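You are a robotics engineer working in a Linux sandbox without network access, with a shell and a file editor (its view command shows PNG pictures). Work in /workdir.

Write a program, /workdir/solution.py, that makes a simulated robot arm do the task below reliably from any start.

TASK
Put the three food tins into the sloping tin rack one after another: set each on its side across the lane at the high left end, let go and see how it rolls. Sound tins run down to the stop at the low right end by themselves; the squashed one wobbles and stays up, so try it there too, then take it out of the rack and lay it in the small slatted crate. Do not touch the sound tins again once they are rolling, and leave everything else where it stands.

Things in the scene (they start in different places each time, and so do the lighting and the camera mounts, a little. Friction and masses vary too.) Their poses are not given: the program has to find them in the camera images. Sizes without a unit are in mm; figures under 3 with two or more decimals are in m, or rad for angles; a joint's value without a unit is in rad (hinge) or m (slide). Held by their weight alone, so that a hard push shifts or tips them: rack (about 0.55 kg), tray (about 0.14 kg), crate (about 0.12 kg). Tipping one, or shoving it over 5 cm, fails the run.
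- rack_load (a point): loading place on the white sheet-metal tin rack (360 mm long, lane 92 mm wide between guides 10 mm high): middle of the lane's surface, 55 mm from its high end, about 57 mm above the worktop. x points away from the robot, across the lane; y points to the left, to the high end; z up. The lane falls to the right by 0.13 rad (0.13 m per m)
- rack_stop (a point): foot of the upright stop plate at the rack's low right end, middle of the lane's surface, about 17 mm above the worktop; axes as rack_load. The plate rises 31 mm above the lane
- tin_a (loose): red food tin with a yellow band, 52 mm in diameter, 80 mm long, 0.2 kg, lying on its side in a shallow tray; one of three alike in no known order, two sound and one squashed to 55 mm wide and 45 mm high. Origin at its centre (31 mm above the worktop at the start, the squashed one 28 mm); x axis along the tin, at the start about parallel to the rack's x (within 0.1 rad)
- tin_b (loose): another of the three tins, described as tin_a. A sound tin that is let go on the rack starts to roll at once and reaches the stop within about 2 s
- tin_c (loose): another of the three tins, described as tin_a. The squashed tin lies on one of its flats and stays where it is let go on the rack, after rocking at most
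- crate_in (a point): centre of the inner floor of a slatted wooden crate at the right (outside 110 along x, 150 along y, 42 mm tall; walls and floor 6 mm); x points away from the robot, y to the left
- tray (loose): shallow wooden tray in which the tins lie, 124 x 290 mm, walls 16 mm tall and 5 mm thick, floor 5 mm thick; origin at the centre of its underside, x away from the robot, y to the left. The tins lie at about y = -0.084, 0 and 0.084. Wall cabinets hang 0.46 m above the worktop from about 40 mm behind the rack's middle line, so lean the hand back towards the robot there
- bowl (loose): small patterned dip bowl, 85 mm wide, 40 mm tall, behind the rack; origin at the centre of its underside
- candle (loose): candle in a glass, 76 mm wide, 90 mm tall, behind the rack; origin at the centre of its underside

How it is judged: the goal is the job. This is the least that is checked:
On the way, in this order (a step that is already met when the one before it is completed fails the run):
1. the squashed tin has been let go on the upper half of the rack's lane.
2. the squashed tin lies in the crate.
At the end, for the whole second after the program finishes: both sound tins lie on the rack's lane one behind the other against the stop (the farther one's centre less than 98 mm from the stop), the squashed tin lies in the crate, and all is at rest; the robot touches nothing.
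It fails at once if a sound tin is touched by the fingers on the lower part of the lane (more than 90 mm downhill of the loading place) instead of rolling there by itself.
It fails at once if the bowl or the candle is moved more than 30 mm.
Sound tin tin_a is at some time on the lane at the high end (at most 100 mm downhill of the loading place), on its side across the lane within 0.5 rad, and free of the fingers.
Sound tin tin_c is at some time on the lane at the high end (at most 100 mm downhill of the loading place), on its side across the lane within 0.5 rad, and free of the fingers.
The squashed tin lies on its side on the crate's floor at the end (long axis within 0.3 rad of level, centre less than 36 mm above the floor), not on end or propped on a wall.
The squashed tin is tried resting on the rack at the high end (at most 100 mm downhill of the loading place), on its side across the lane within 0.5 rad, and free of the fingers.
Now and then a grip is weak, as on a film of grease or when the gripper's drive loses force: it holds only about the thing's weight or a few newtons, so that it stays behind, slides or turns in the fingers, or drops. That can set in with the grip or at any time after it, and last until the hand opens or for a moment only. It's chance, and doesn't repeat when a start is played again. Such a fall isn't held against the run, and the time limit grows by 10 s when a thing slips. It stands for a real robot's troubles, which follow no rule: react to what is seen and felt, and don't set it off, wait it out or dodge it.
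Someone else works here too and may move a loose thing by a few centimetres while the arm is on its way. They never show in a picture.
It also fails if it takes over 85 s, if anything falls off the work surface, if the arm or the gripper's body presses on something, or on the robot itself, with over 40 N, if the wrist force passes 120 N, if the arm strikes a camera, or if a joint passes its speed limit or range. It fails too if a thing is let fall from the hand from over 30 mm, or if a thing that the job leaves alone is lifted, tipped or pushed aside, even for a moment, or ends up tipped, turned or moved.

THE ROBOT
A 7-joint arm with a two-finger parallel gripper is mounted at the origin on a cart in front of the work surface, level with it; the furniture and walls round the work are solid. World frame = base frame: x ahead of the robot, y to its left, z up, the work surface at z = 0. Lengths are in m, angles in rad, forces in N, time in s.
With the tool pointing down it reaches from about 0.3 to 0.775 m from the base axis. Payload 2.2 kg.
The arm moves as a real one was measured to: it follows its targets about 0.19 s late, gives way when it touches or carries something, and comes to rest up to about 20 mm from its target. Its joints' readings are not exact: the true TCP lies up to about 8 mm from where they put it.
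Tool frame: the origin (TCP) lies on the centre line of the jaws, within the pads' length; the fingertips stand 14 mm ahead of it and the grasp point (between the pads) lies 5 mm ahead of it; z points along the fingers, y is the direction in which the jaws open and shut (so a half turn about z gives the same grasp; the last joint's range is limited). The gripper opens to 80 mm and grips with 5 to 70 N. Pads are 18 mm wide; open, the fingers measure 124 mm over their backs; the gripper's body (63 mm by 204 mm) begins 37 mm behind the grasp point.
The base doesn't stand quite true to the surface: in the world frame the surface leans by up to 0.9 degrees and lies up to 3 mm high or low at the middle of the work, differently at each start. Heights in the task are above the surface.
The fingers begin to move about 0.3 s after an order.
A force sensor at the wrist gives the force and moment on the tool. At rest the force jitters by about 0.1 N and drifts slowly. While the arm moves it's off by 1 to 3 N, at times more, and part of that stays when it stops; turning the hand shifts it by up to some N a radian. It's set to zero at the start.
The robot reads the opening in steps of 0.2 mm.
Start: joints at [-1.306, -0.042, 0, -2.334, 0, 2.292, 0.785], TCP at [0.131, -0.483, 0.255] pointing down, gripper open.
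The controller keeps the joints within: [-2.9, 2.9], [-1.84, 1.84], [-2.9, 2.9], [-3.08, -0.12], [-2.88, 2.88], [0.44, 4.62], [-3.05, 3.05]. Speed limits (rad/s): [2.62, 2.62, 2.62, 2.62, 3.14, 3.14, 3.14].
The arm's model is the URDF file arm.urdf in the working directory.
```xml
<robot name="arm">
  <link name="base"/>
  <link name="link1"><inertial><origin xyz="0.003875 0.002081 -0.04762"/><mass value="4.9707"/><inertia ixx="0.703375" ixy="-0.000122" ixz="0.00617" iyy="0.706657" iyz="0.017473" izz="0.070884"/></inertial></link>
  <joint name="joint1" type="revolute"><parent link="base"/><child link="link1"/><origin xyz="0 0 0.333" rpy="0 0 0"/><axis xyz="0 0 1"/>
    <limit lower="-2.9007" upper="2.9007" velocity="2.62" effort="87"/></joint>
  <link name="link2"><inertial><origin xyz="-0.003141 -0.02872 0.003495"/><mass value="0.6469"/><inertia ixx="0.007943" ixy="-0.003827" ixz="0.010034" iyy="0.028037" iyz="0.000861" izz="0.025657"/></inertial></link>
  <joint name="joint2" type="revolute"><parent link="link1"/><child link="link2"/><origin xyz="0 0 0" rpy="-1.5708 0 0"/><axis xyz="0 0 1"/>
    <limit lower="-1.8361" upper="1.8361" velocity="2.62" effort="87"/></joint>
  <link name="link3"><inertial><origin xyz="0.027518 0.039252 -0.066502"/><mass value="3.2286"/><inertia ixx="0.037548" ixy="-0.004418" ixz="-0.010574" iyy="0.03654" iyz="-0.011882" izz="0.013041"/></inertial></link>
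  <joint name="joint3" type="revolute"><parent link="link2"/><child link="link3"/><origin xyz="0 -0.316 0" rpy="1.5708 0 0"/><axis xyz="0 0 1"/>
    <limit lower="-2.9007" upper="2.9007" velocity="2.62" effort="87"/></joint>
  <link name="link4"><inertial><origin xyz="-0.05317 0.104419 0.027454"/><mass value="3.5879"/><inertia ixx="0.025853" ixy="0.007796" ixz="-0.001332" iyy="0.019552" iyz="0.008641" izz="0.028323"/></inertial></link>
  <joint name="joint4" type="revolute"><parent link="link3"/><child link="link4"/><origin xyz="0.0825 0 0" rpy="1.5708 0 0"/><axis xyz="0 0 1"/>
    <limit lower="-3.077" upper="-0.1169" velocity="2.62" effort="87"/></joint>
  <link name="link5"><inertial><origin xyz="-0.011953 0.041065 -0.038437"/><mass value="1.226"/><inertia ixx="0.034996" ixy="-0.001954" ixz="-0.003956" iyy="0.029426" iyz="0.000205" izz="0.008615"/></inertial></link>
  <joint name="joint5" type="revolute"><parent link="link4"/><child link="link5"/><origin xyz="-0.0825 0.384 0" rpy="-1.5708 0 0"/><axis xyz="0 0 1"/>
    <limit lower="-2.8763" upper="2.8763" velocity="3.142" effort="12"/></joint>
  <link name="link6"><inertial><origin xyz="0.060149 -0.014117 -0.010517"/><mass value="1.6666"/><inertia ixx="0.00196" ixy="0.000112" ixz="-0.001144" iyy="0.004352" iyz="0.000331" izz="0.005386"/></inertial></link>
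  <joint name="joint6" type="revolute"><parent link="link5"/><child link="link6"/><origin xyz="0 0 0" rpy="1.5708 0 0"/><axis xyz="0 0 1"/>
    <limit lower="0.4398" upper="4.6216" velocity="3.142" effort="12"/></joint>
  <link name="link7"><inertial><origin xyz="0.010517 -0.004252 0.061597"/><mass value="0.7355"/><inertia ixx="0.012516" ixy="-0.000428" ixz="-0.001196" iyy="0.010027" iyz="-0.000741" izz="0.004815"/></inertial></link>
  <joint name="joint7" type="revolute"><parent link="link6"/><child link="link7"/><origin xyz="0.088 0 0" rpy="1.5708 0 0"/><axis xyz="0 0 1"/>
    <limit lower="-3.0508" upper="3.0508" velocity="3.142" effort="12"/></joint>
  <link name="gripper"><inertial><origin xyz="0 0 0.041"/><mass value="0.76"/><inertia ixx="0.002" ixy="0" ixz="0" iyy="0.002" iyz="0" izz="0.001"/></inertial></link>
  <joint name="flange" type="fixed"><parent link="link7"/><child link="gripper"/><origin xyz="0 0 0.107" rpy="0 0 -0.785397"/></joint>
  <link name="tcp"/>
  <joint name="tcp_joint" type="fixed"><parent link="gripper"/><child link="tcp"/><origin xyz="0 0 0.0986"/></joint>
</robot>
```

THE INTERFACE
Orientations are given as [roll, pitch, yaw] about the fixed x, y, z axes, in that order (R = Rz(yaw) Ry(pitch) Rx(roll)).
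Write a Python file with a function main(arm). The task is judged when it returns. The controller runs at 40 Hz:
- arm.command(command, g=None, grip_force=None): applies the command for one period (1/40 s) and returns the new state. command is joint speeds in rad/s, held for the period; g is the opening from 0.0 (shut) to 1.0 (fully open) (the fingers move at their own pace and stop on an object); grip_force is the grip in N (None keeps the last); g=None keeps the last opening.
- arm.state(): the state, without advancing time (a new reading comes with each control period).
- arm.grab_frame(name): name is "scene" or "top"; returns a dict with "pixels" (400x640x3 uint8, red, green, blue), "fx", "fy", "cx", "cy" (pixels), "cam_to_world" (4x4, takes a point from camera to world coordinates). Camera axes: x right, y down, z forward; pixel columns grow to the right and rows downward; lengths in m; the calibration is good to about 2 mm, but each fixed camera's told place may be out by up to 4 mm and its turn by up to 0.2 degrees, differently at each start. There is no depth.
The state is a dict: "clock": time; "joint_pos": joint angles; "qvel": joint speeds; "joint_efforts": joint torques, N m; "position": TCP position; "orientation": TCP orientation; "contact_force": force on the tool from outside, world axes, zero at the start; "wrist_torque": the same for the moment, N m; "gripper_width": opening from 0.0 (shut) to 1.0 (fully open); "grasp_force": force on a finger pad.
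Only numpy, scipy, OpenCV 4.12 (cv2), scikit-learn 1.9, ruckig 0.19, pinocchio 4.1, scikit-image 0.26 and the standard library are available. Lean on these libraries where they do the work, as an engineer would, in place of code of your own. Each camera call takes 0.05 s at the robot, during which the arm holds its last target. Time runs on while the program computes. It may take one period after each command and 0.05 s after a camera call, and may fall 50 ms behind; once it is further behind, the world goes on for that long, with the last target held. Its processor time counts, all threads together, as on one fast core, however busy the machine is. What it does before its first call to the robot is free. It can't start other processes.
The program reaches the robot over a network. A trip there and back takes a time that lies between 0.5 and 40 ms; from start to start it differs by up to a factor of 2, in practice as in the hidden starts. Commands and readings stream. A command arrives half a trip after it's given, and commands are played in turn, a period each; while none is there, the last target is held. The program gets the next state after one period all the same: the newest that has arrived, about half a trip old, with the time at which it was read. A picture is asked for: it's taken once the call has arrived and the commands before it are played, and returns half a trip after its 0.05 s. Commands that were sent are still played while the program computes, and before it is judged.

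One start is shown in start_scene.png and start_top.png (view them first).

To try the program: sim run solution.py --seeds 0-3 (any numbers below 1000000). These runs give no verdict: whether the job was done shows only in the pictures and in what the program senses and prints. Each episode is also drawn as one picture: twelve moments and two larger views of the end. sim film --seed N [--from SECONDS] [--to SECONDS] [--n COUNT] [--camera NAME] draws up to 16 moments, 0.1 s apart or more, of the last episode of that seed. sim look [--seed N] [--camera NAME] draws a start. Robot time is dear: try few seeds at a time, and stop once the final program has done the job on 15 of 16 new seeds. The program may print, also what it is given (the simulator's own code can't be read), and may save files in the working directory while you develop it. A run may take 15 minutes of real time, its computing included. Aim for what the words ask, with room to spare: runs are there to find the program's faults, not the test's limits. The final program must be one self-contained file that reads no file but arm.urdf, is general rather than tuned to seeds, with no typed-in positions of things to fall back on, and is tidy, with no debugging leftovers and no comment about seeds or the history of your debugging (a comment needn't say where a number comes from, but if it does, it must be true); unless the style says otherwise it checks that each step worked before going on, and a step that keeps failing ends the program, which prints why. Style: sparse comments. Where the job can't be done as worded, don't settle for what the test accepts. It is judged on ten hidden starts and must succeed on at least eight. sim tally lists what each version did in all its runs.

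View /workdir/start_scene.png

View /workdir/start_top.png

```bash
cd /workdir; ls -la; sim --help; sim run --help; sim look --help; sim film --help; nproc
```

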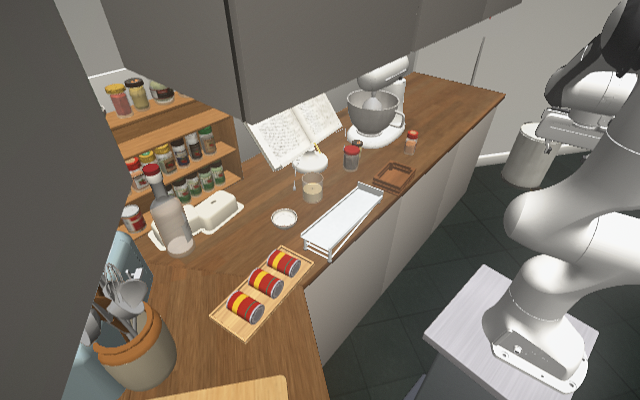

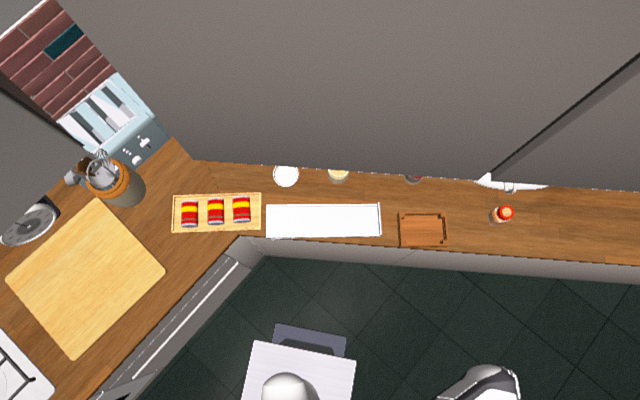

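```text
total 804
drwxr-xr-x  3 agent agent   4096 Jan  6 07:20 .
drwxr-xr-x 23 root  root    4096 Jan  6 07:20 ..
-rw-r--r--  1 agent agent   3568 Jan  1  1970 arm.urdf
drwxr-xr-x  2 agent agent   4096 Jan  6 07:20 pics
-rw-r--r--  1 agent agent 358672 Jan  1  1970 start_scene.png
-rw-r--r--  1 agent agent 443226 Jan  1  1970 start_top.png
usage: sim [-h] {run,look,film,tally} ...

positional arguments:
  {run,look,film,tally}

options:
  -h, --help            show this help message and exit
usage: sim run [-h] [--seeds SEEDS] [--film] program

positional arguments:
  program

options:
  -h, --help     show this help message and exit
  --seeds SEEDS
  --film
usage: sim look [-h] [--seed SEED] [--camera CAMERA]

options:
  -h, --help       show this help message and exit
  --seed SEED
  --camera CAMERA
usage: sim film [-h] [--seed SEED] [--from START] [--to STOP] [--n N]
                [--camera CAMERA]

options:
  -h, --help       show this help message and exit
  --seed SEED
  --from START
  --to STOP
  --n N
  --camera CAMERA
4
```

```bash
cd /workdir; mkdir -p data; cat > probe.py <<'E'
import pickle, numpy as np, os, time
def main(arm):
    d={n:[arm.grab_frame(n) for _ in range(2)] for n in ("scene","top")}
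    d['state']=arm.state()
    k=len(os.listdir('data'))
    pickle.dump(d,open(f'data/p{k}.pkl','wb'))
    np.set_printoptions(precision=4,suppress=True)
    for n in ("scene","top"):
        f=d[n][0]; print(k,n,f['fx'],f['fy'],f['cx'],f['cy']); print(np.array(f['cam_to_world']))
    print(d['state'])
E
sim run probe.py --seeds 0-1; ls data pics; sim look --seed 2; sim tally
```

```text
seed 0: ran (1.52 s)
  peaks (forces smoothed over 0.04 s; joint_speed as a share of its limit): {'wrist_N': 0.04, 'joint_speed': 0.0}
  printed:
    1 scene 328.60935638654786 328.60935638654786 319.4228292736192 206.0501800837891
    [[-0.7343 -0.4312  0.5243  0.0463]
     [-0.6784  0.4954 -0.5426  0.6102]
     [-0.0258 -0.7541 -0.6563  0.7375]
     [ 0.      0.      0.      1.    ]]
    1 top 423.15986277775295 423.15986277775295 315.6411746952262 198.03382877012695
    [[ 0.2907 -0.9265  0.2388  0.3022]
     [-0.9568 -0.2798  0.0794 -0.0208]
     [-0.0067 -0.2515 -0.9678  1.3394]
     [ 0.      0.      0.      1.    ]]
    {'clock': 0.2167, 'joint_pos': array([-1.3061, -0.0374,  0.0001, -2.3336,  0.    ,  2.2924,  0.7853]), 'qvel': array([ 0.0008,  0.0002, -0.0005,  0.0003, -0.0004,  0.    ,  0.0003]), 'joint_efforts': array([ -0.1024, -27.2161,  -0.0833,  21.0678,   0.4782,   2.4172,
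            -0.0441]), 'position': array([ 0.1308, -0.4825,  0.2529]), 'orientation': array([-3.1416,  0.0038, -1.306 ]), 'contact_force': array([-0.0196,  0.0304, -0.0235]), 'wrist_torque': array([ 0.0016, -0.0049,  0.0041]), 'grasp_force': 0.0, 'gripper_width': 1.0013416149068322}
seed 1: ran (1.51 s)
  peaks (forces smoothed over 0.04 s; joint_speed as a share of its limit): {'wrist_N': 0.06, 'joint_speed': 0.0}
  printed:
    0 scene 328.60935638654786 328.60935638654786 319.4228292736192 206.0501800837891
    [[-0.7    -0.4728  0.5353  0.0706]
     [-0.7142  0.4575 -0.5297  0.6347]
     [ 0.0055 -0.7531 -0.6579  0.7408]
     [ 0.      0.      0.      1.    ]]
    0 top 423.15986277775295 423.15986277775295 315.6411746952262 198.03382877012695
    [[ 0.2627 -0.9433  0.203   0.3207]
     [-0.9648 -0.2548  0.0646 -0.02  ]
     [-0.0093 -0.2128 -0.9771  1.338 ]
     [ 0.      0.      0.      1.    ]]
    {'clock': 0.2083, 'joint_pos': array([-1.3061, -0.0374,  0.0001, -2.3336, -0.    ,  2.2924,  0.7854]), 'qvel': array([ 0.0002,  0.    ,  0.    , -0.    ,  0.0004, -0.0005,  0.0004]), 'joint_efforts': array([  0.3784, -27.3405,   0.2879,  21.0216,   0.4808,   2.3806,
            -0.037 ]), 'position': array([ 0.1308, -0.4825,  0.2529]), 'orientation': array([ 3.1416,  0.0037, -1.306 ]), 'contact_force': array([-0.0023, -0.0392, -0.0655]), 'wrist_torque': array([-0.008 , -0.0026, -0.0023]), 'grasp_force': 0.0, 'gripper_width': 1.0013416149068322}
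2 run
data:
p0.pkl
p1.pkl

pics:
picture: /workdir/pics/look_1.png
version 1, probe.py: 2 runs, on seeds 0-1; peak wrist force 0 N, highest fall 0 mm, largest shift of a thing to be left alone 0 mm
The program as it stands hasn't run.
```

```bash
cd /workdir; cat > viz.py <<'E'
import pickle,numpy as np,cv2,sys
def ortho(f,z,x0=0.3,x1=0.75,y0=-0.45,y1=0.55,res=0.0007):
    ys=np.arange(y1,y0,-res); xs=np.arange(x1,x0,-res)
    Y,X=np.meshgrid(ys,xs); P=np.stack([X,Y,np.full_like(X,z)],-1)
    T=np.array(f['cam_to_world']); c=(P-T[:3,3])@T[:3,:3]
    u=c[...,0]/c[...,2]*f['fx']+f['cx']; v=c[...,1]/c[...,2]*f['fy']+f['cy']
    im=cv2.remap(np.asarray(f['pixels']),u.astype('f4'),v.astype('f4'),cv2.INTER_CUBIC)[...,::-1].copy()
    for y in np.arange(-0.4,0.6,0.1): cv2.putText(im,'|%.1f'%y,(int((y1-y)/res),12),0,.4,(0,255,0))
    for x in np.arange(0.3,0.8,0.05): cv2.putText(im,'_%.2f'%x,(0,int((x1-x)/res)),0,.4,(0,255,0))
    return im
if __name__=='__main__':
    d=pickle.load(open(sys.argv[1],'rb'))
    cv2.imwrite('pics/o.png',np.vstack([ortho(d[n][0],0.03) for n in('top','scene')]))
    a=d['top'][0]['pixels'][160:270,160:470,::-1]; b=d['scene'][0]['pixels'][140:350,190:438,::-1]
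    cv2.imwrite('pics/z.png',np.vstack([cv2.resize(a,None,fx=4,fy=4,interpolation=cv2.INTER_NEAREST),cv2.resize(b,None,fx=5,fy=5,interpolation=cv2.INTER_NEAREST)]))
E
python3 viz.py data/p1.pkl
```

View /workdir/pics/o.png

View /workdir/pics/z.png

View /workdir/pics/look_1.png

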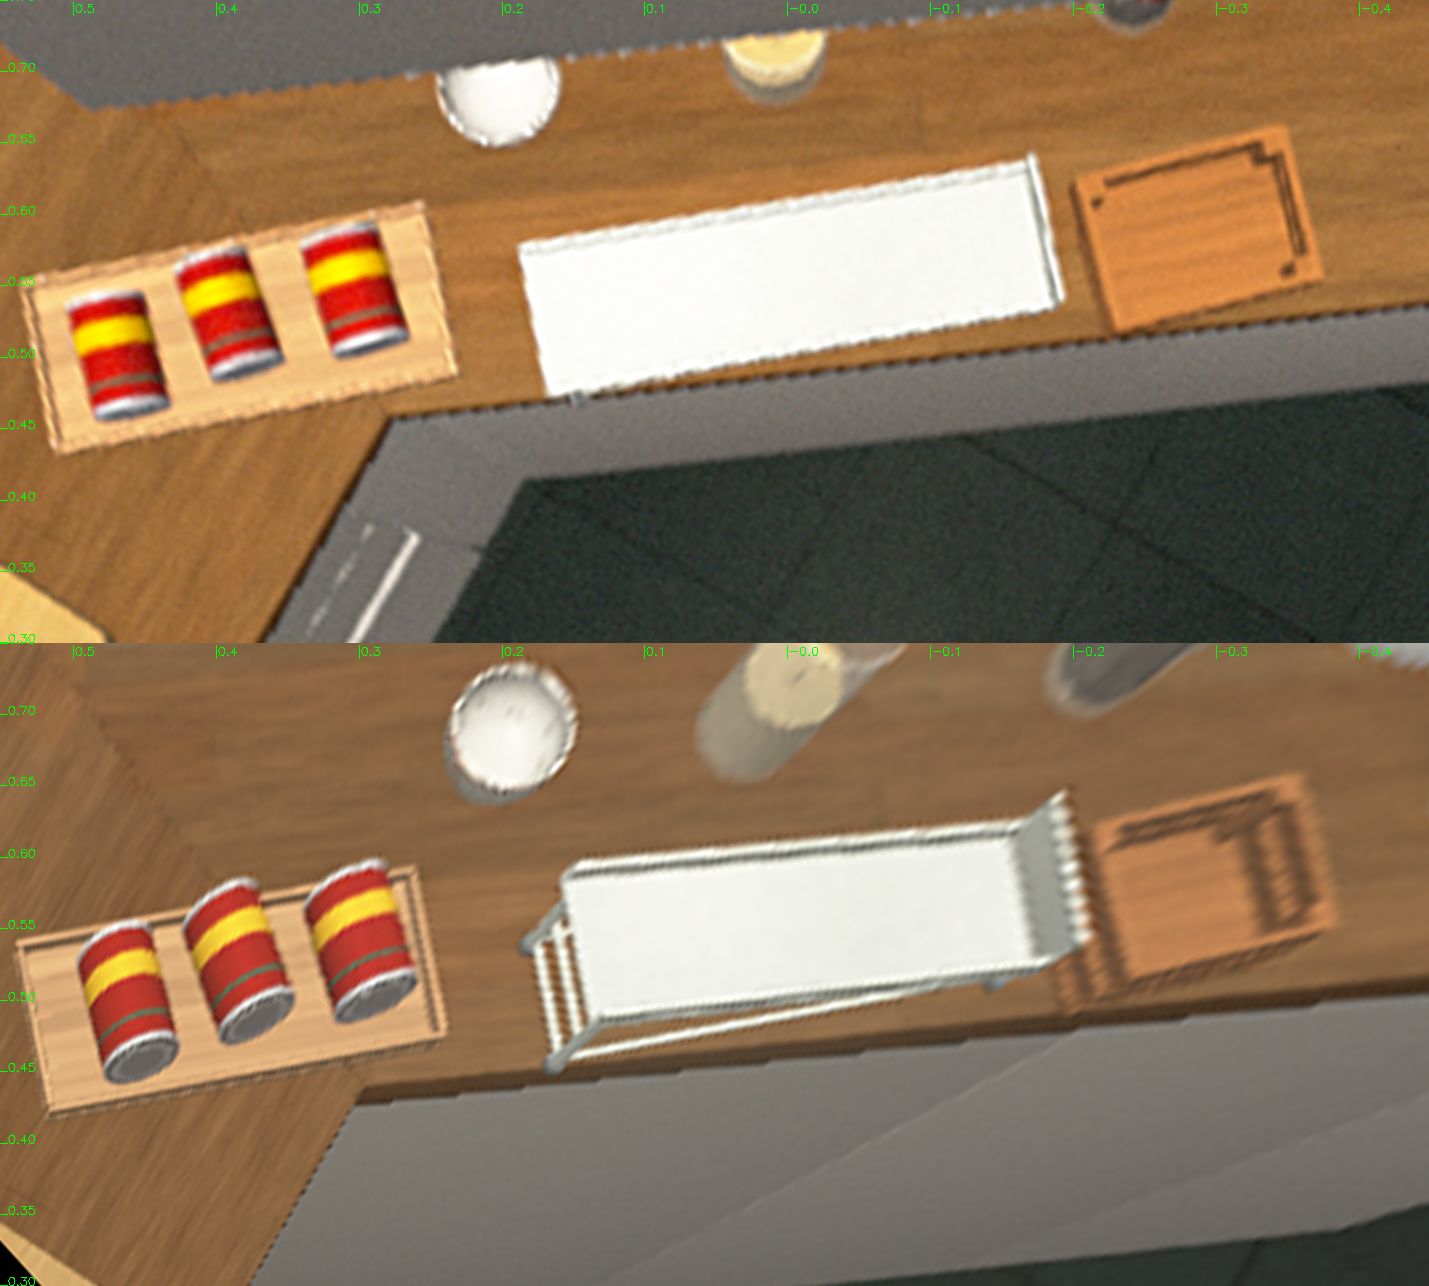

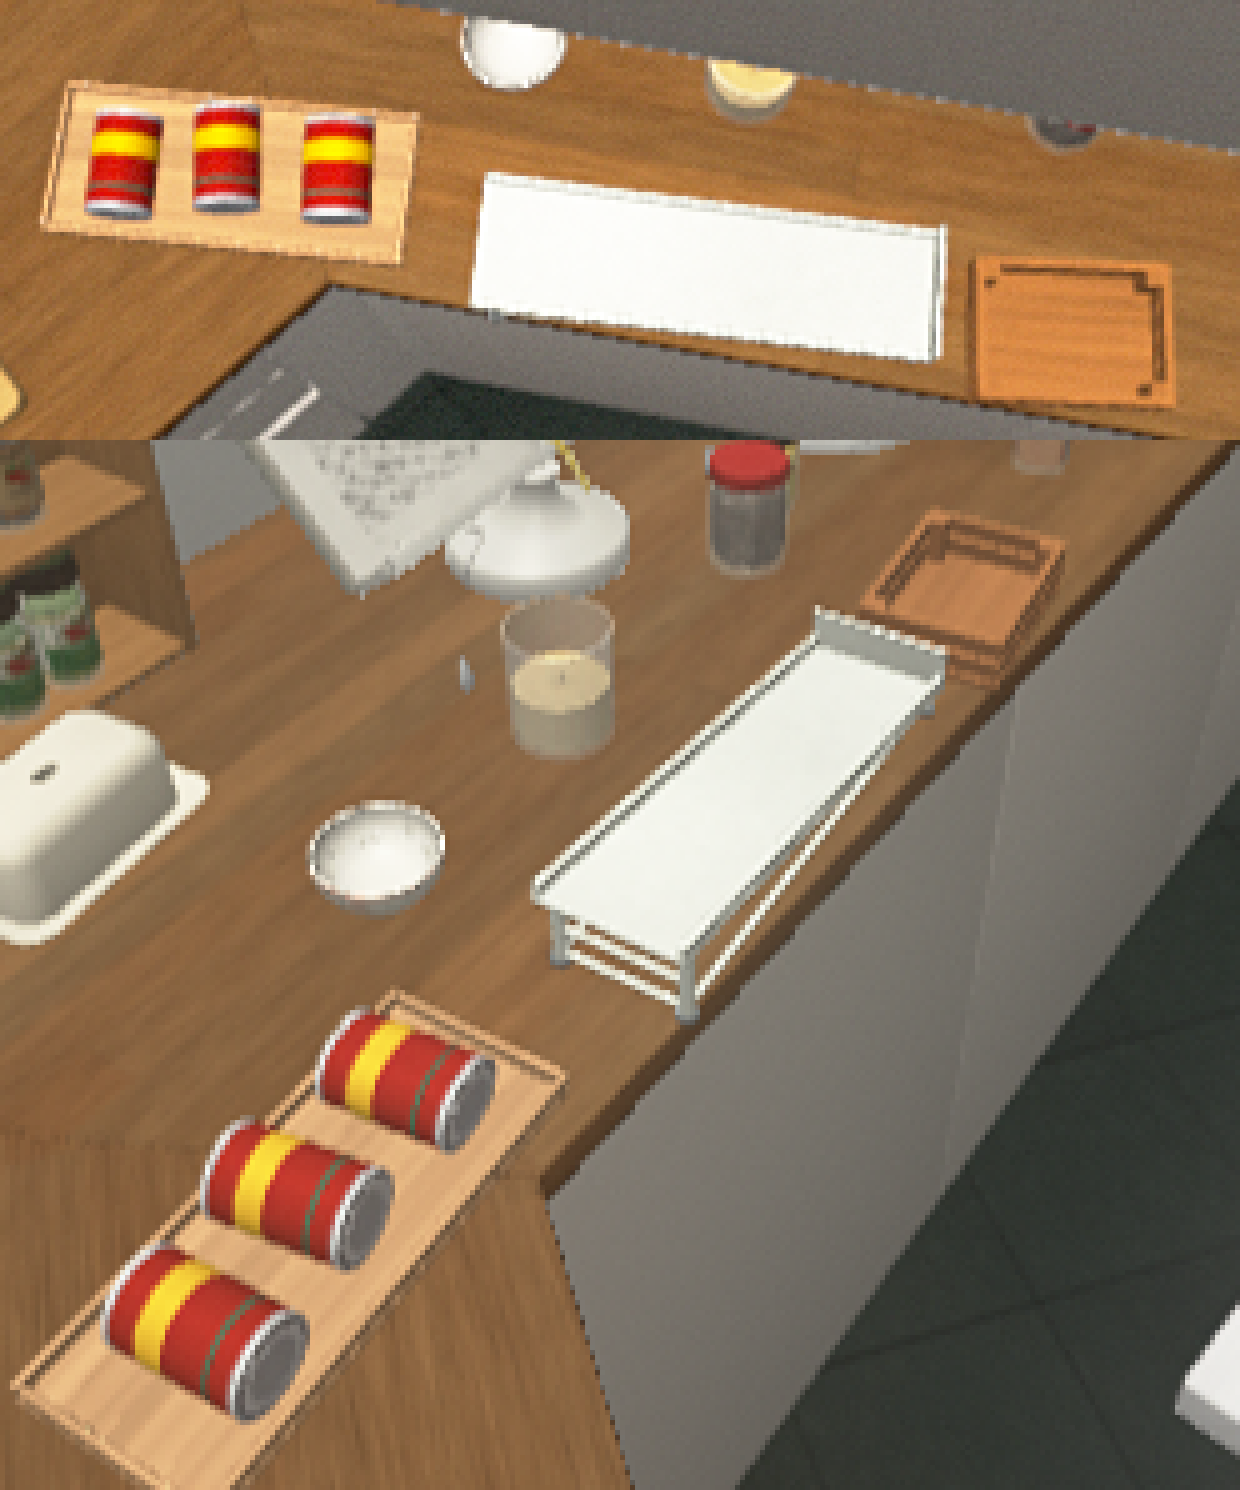

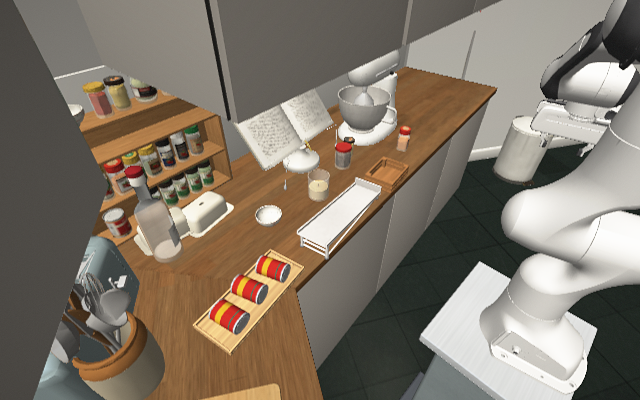

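```bash
cd /workdir; cat > probe.py <<'E'
import pickle, numpy as np, os, time
def main(arm):
    d={n:[arm.grab_frame(n)] for n in ("scene","top")}
    k=int(abs(d['top'][0]['cam_to_world'][0][3])*1e6)
    pickle.dump(d,open(f'data/s{k}.pkl','wb')); print(k)
E
sim run probe.py --seeds 2-11 | grep -v -e peaks -e printed | paste - -; cat > m.py <<'E'
from viz import *
import glob
fs=sorted(glob.glob('data/[ps]*.pkl'))
for n in ('top','scene'):
    ims=[ortho(pickle.load(open(f,'rb'))[n][0],0.03,0.35,0.8,-0.5,0.62,0.0014) for f in fs]
    cv2.imwrite(f'pics/all_{n}.png',np.vstack([np.hstack(ims[i:i+2]) for i in range(0,12,2)]))
print(fs)
E
python3 m.py
```

View /workdir/pics/all_top.png

View /workdir/pics/all_scene.png

```text
seed 2: ran (1.41 s)	    284993
seed 3: ran (1.41 s)	    283923
seed 4: ran (1.41 s)	    317296
seed 5: ran (1.41 s)	    278680
seed 6: ran (1.41 s)	    301626
seed 7: ran (1.41 s)	    295949
seed 8: ran (1.41 s)	    285647
seed 9: ran (1.41 s)	    287587
seed 10: ran (1.41 s)	    306030
seed 11: ran (1.41 s)	    273885
10 run	
['data/p0.pkl', 'data/p1.pkl', 'data/s273885.pkl', 'data/s278680.pkl', 'data/s283923.pkl', 'data/s284993.pkl', 'data/s285647.pkl', 'data/s287587.pkl', 'data/s295949.pkl', 'data/s301626.pkl', 'data/s306030.pkl', 'data/s317296.pkl']
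```

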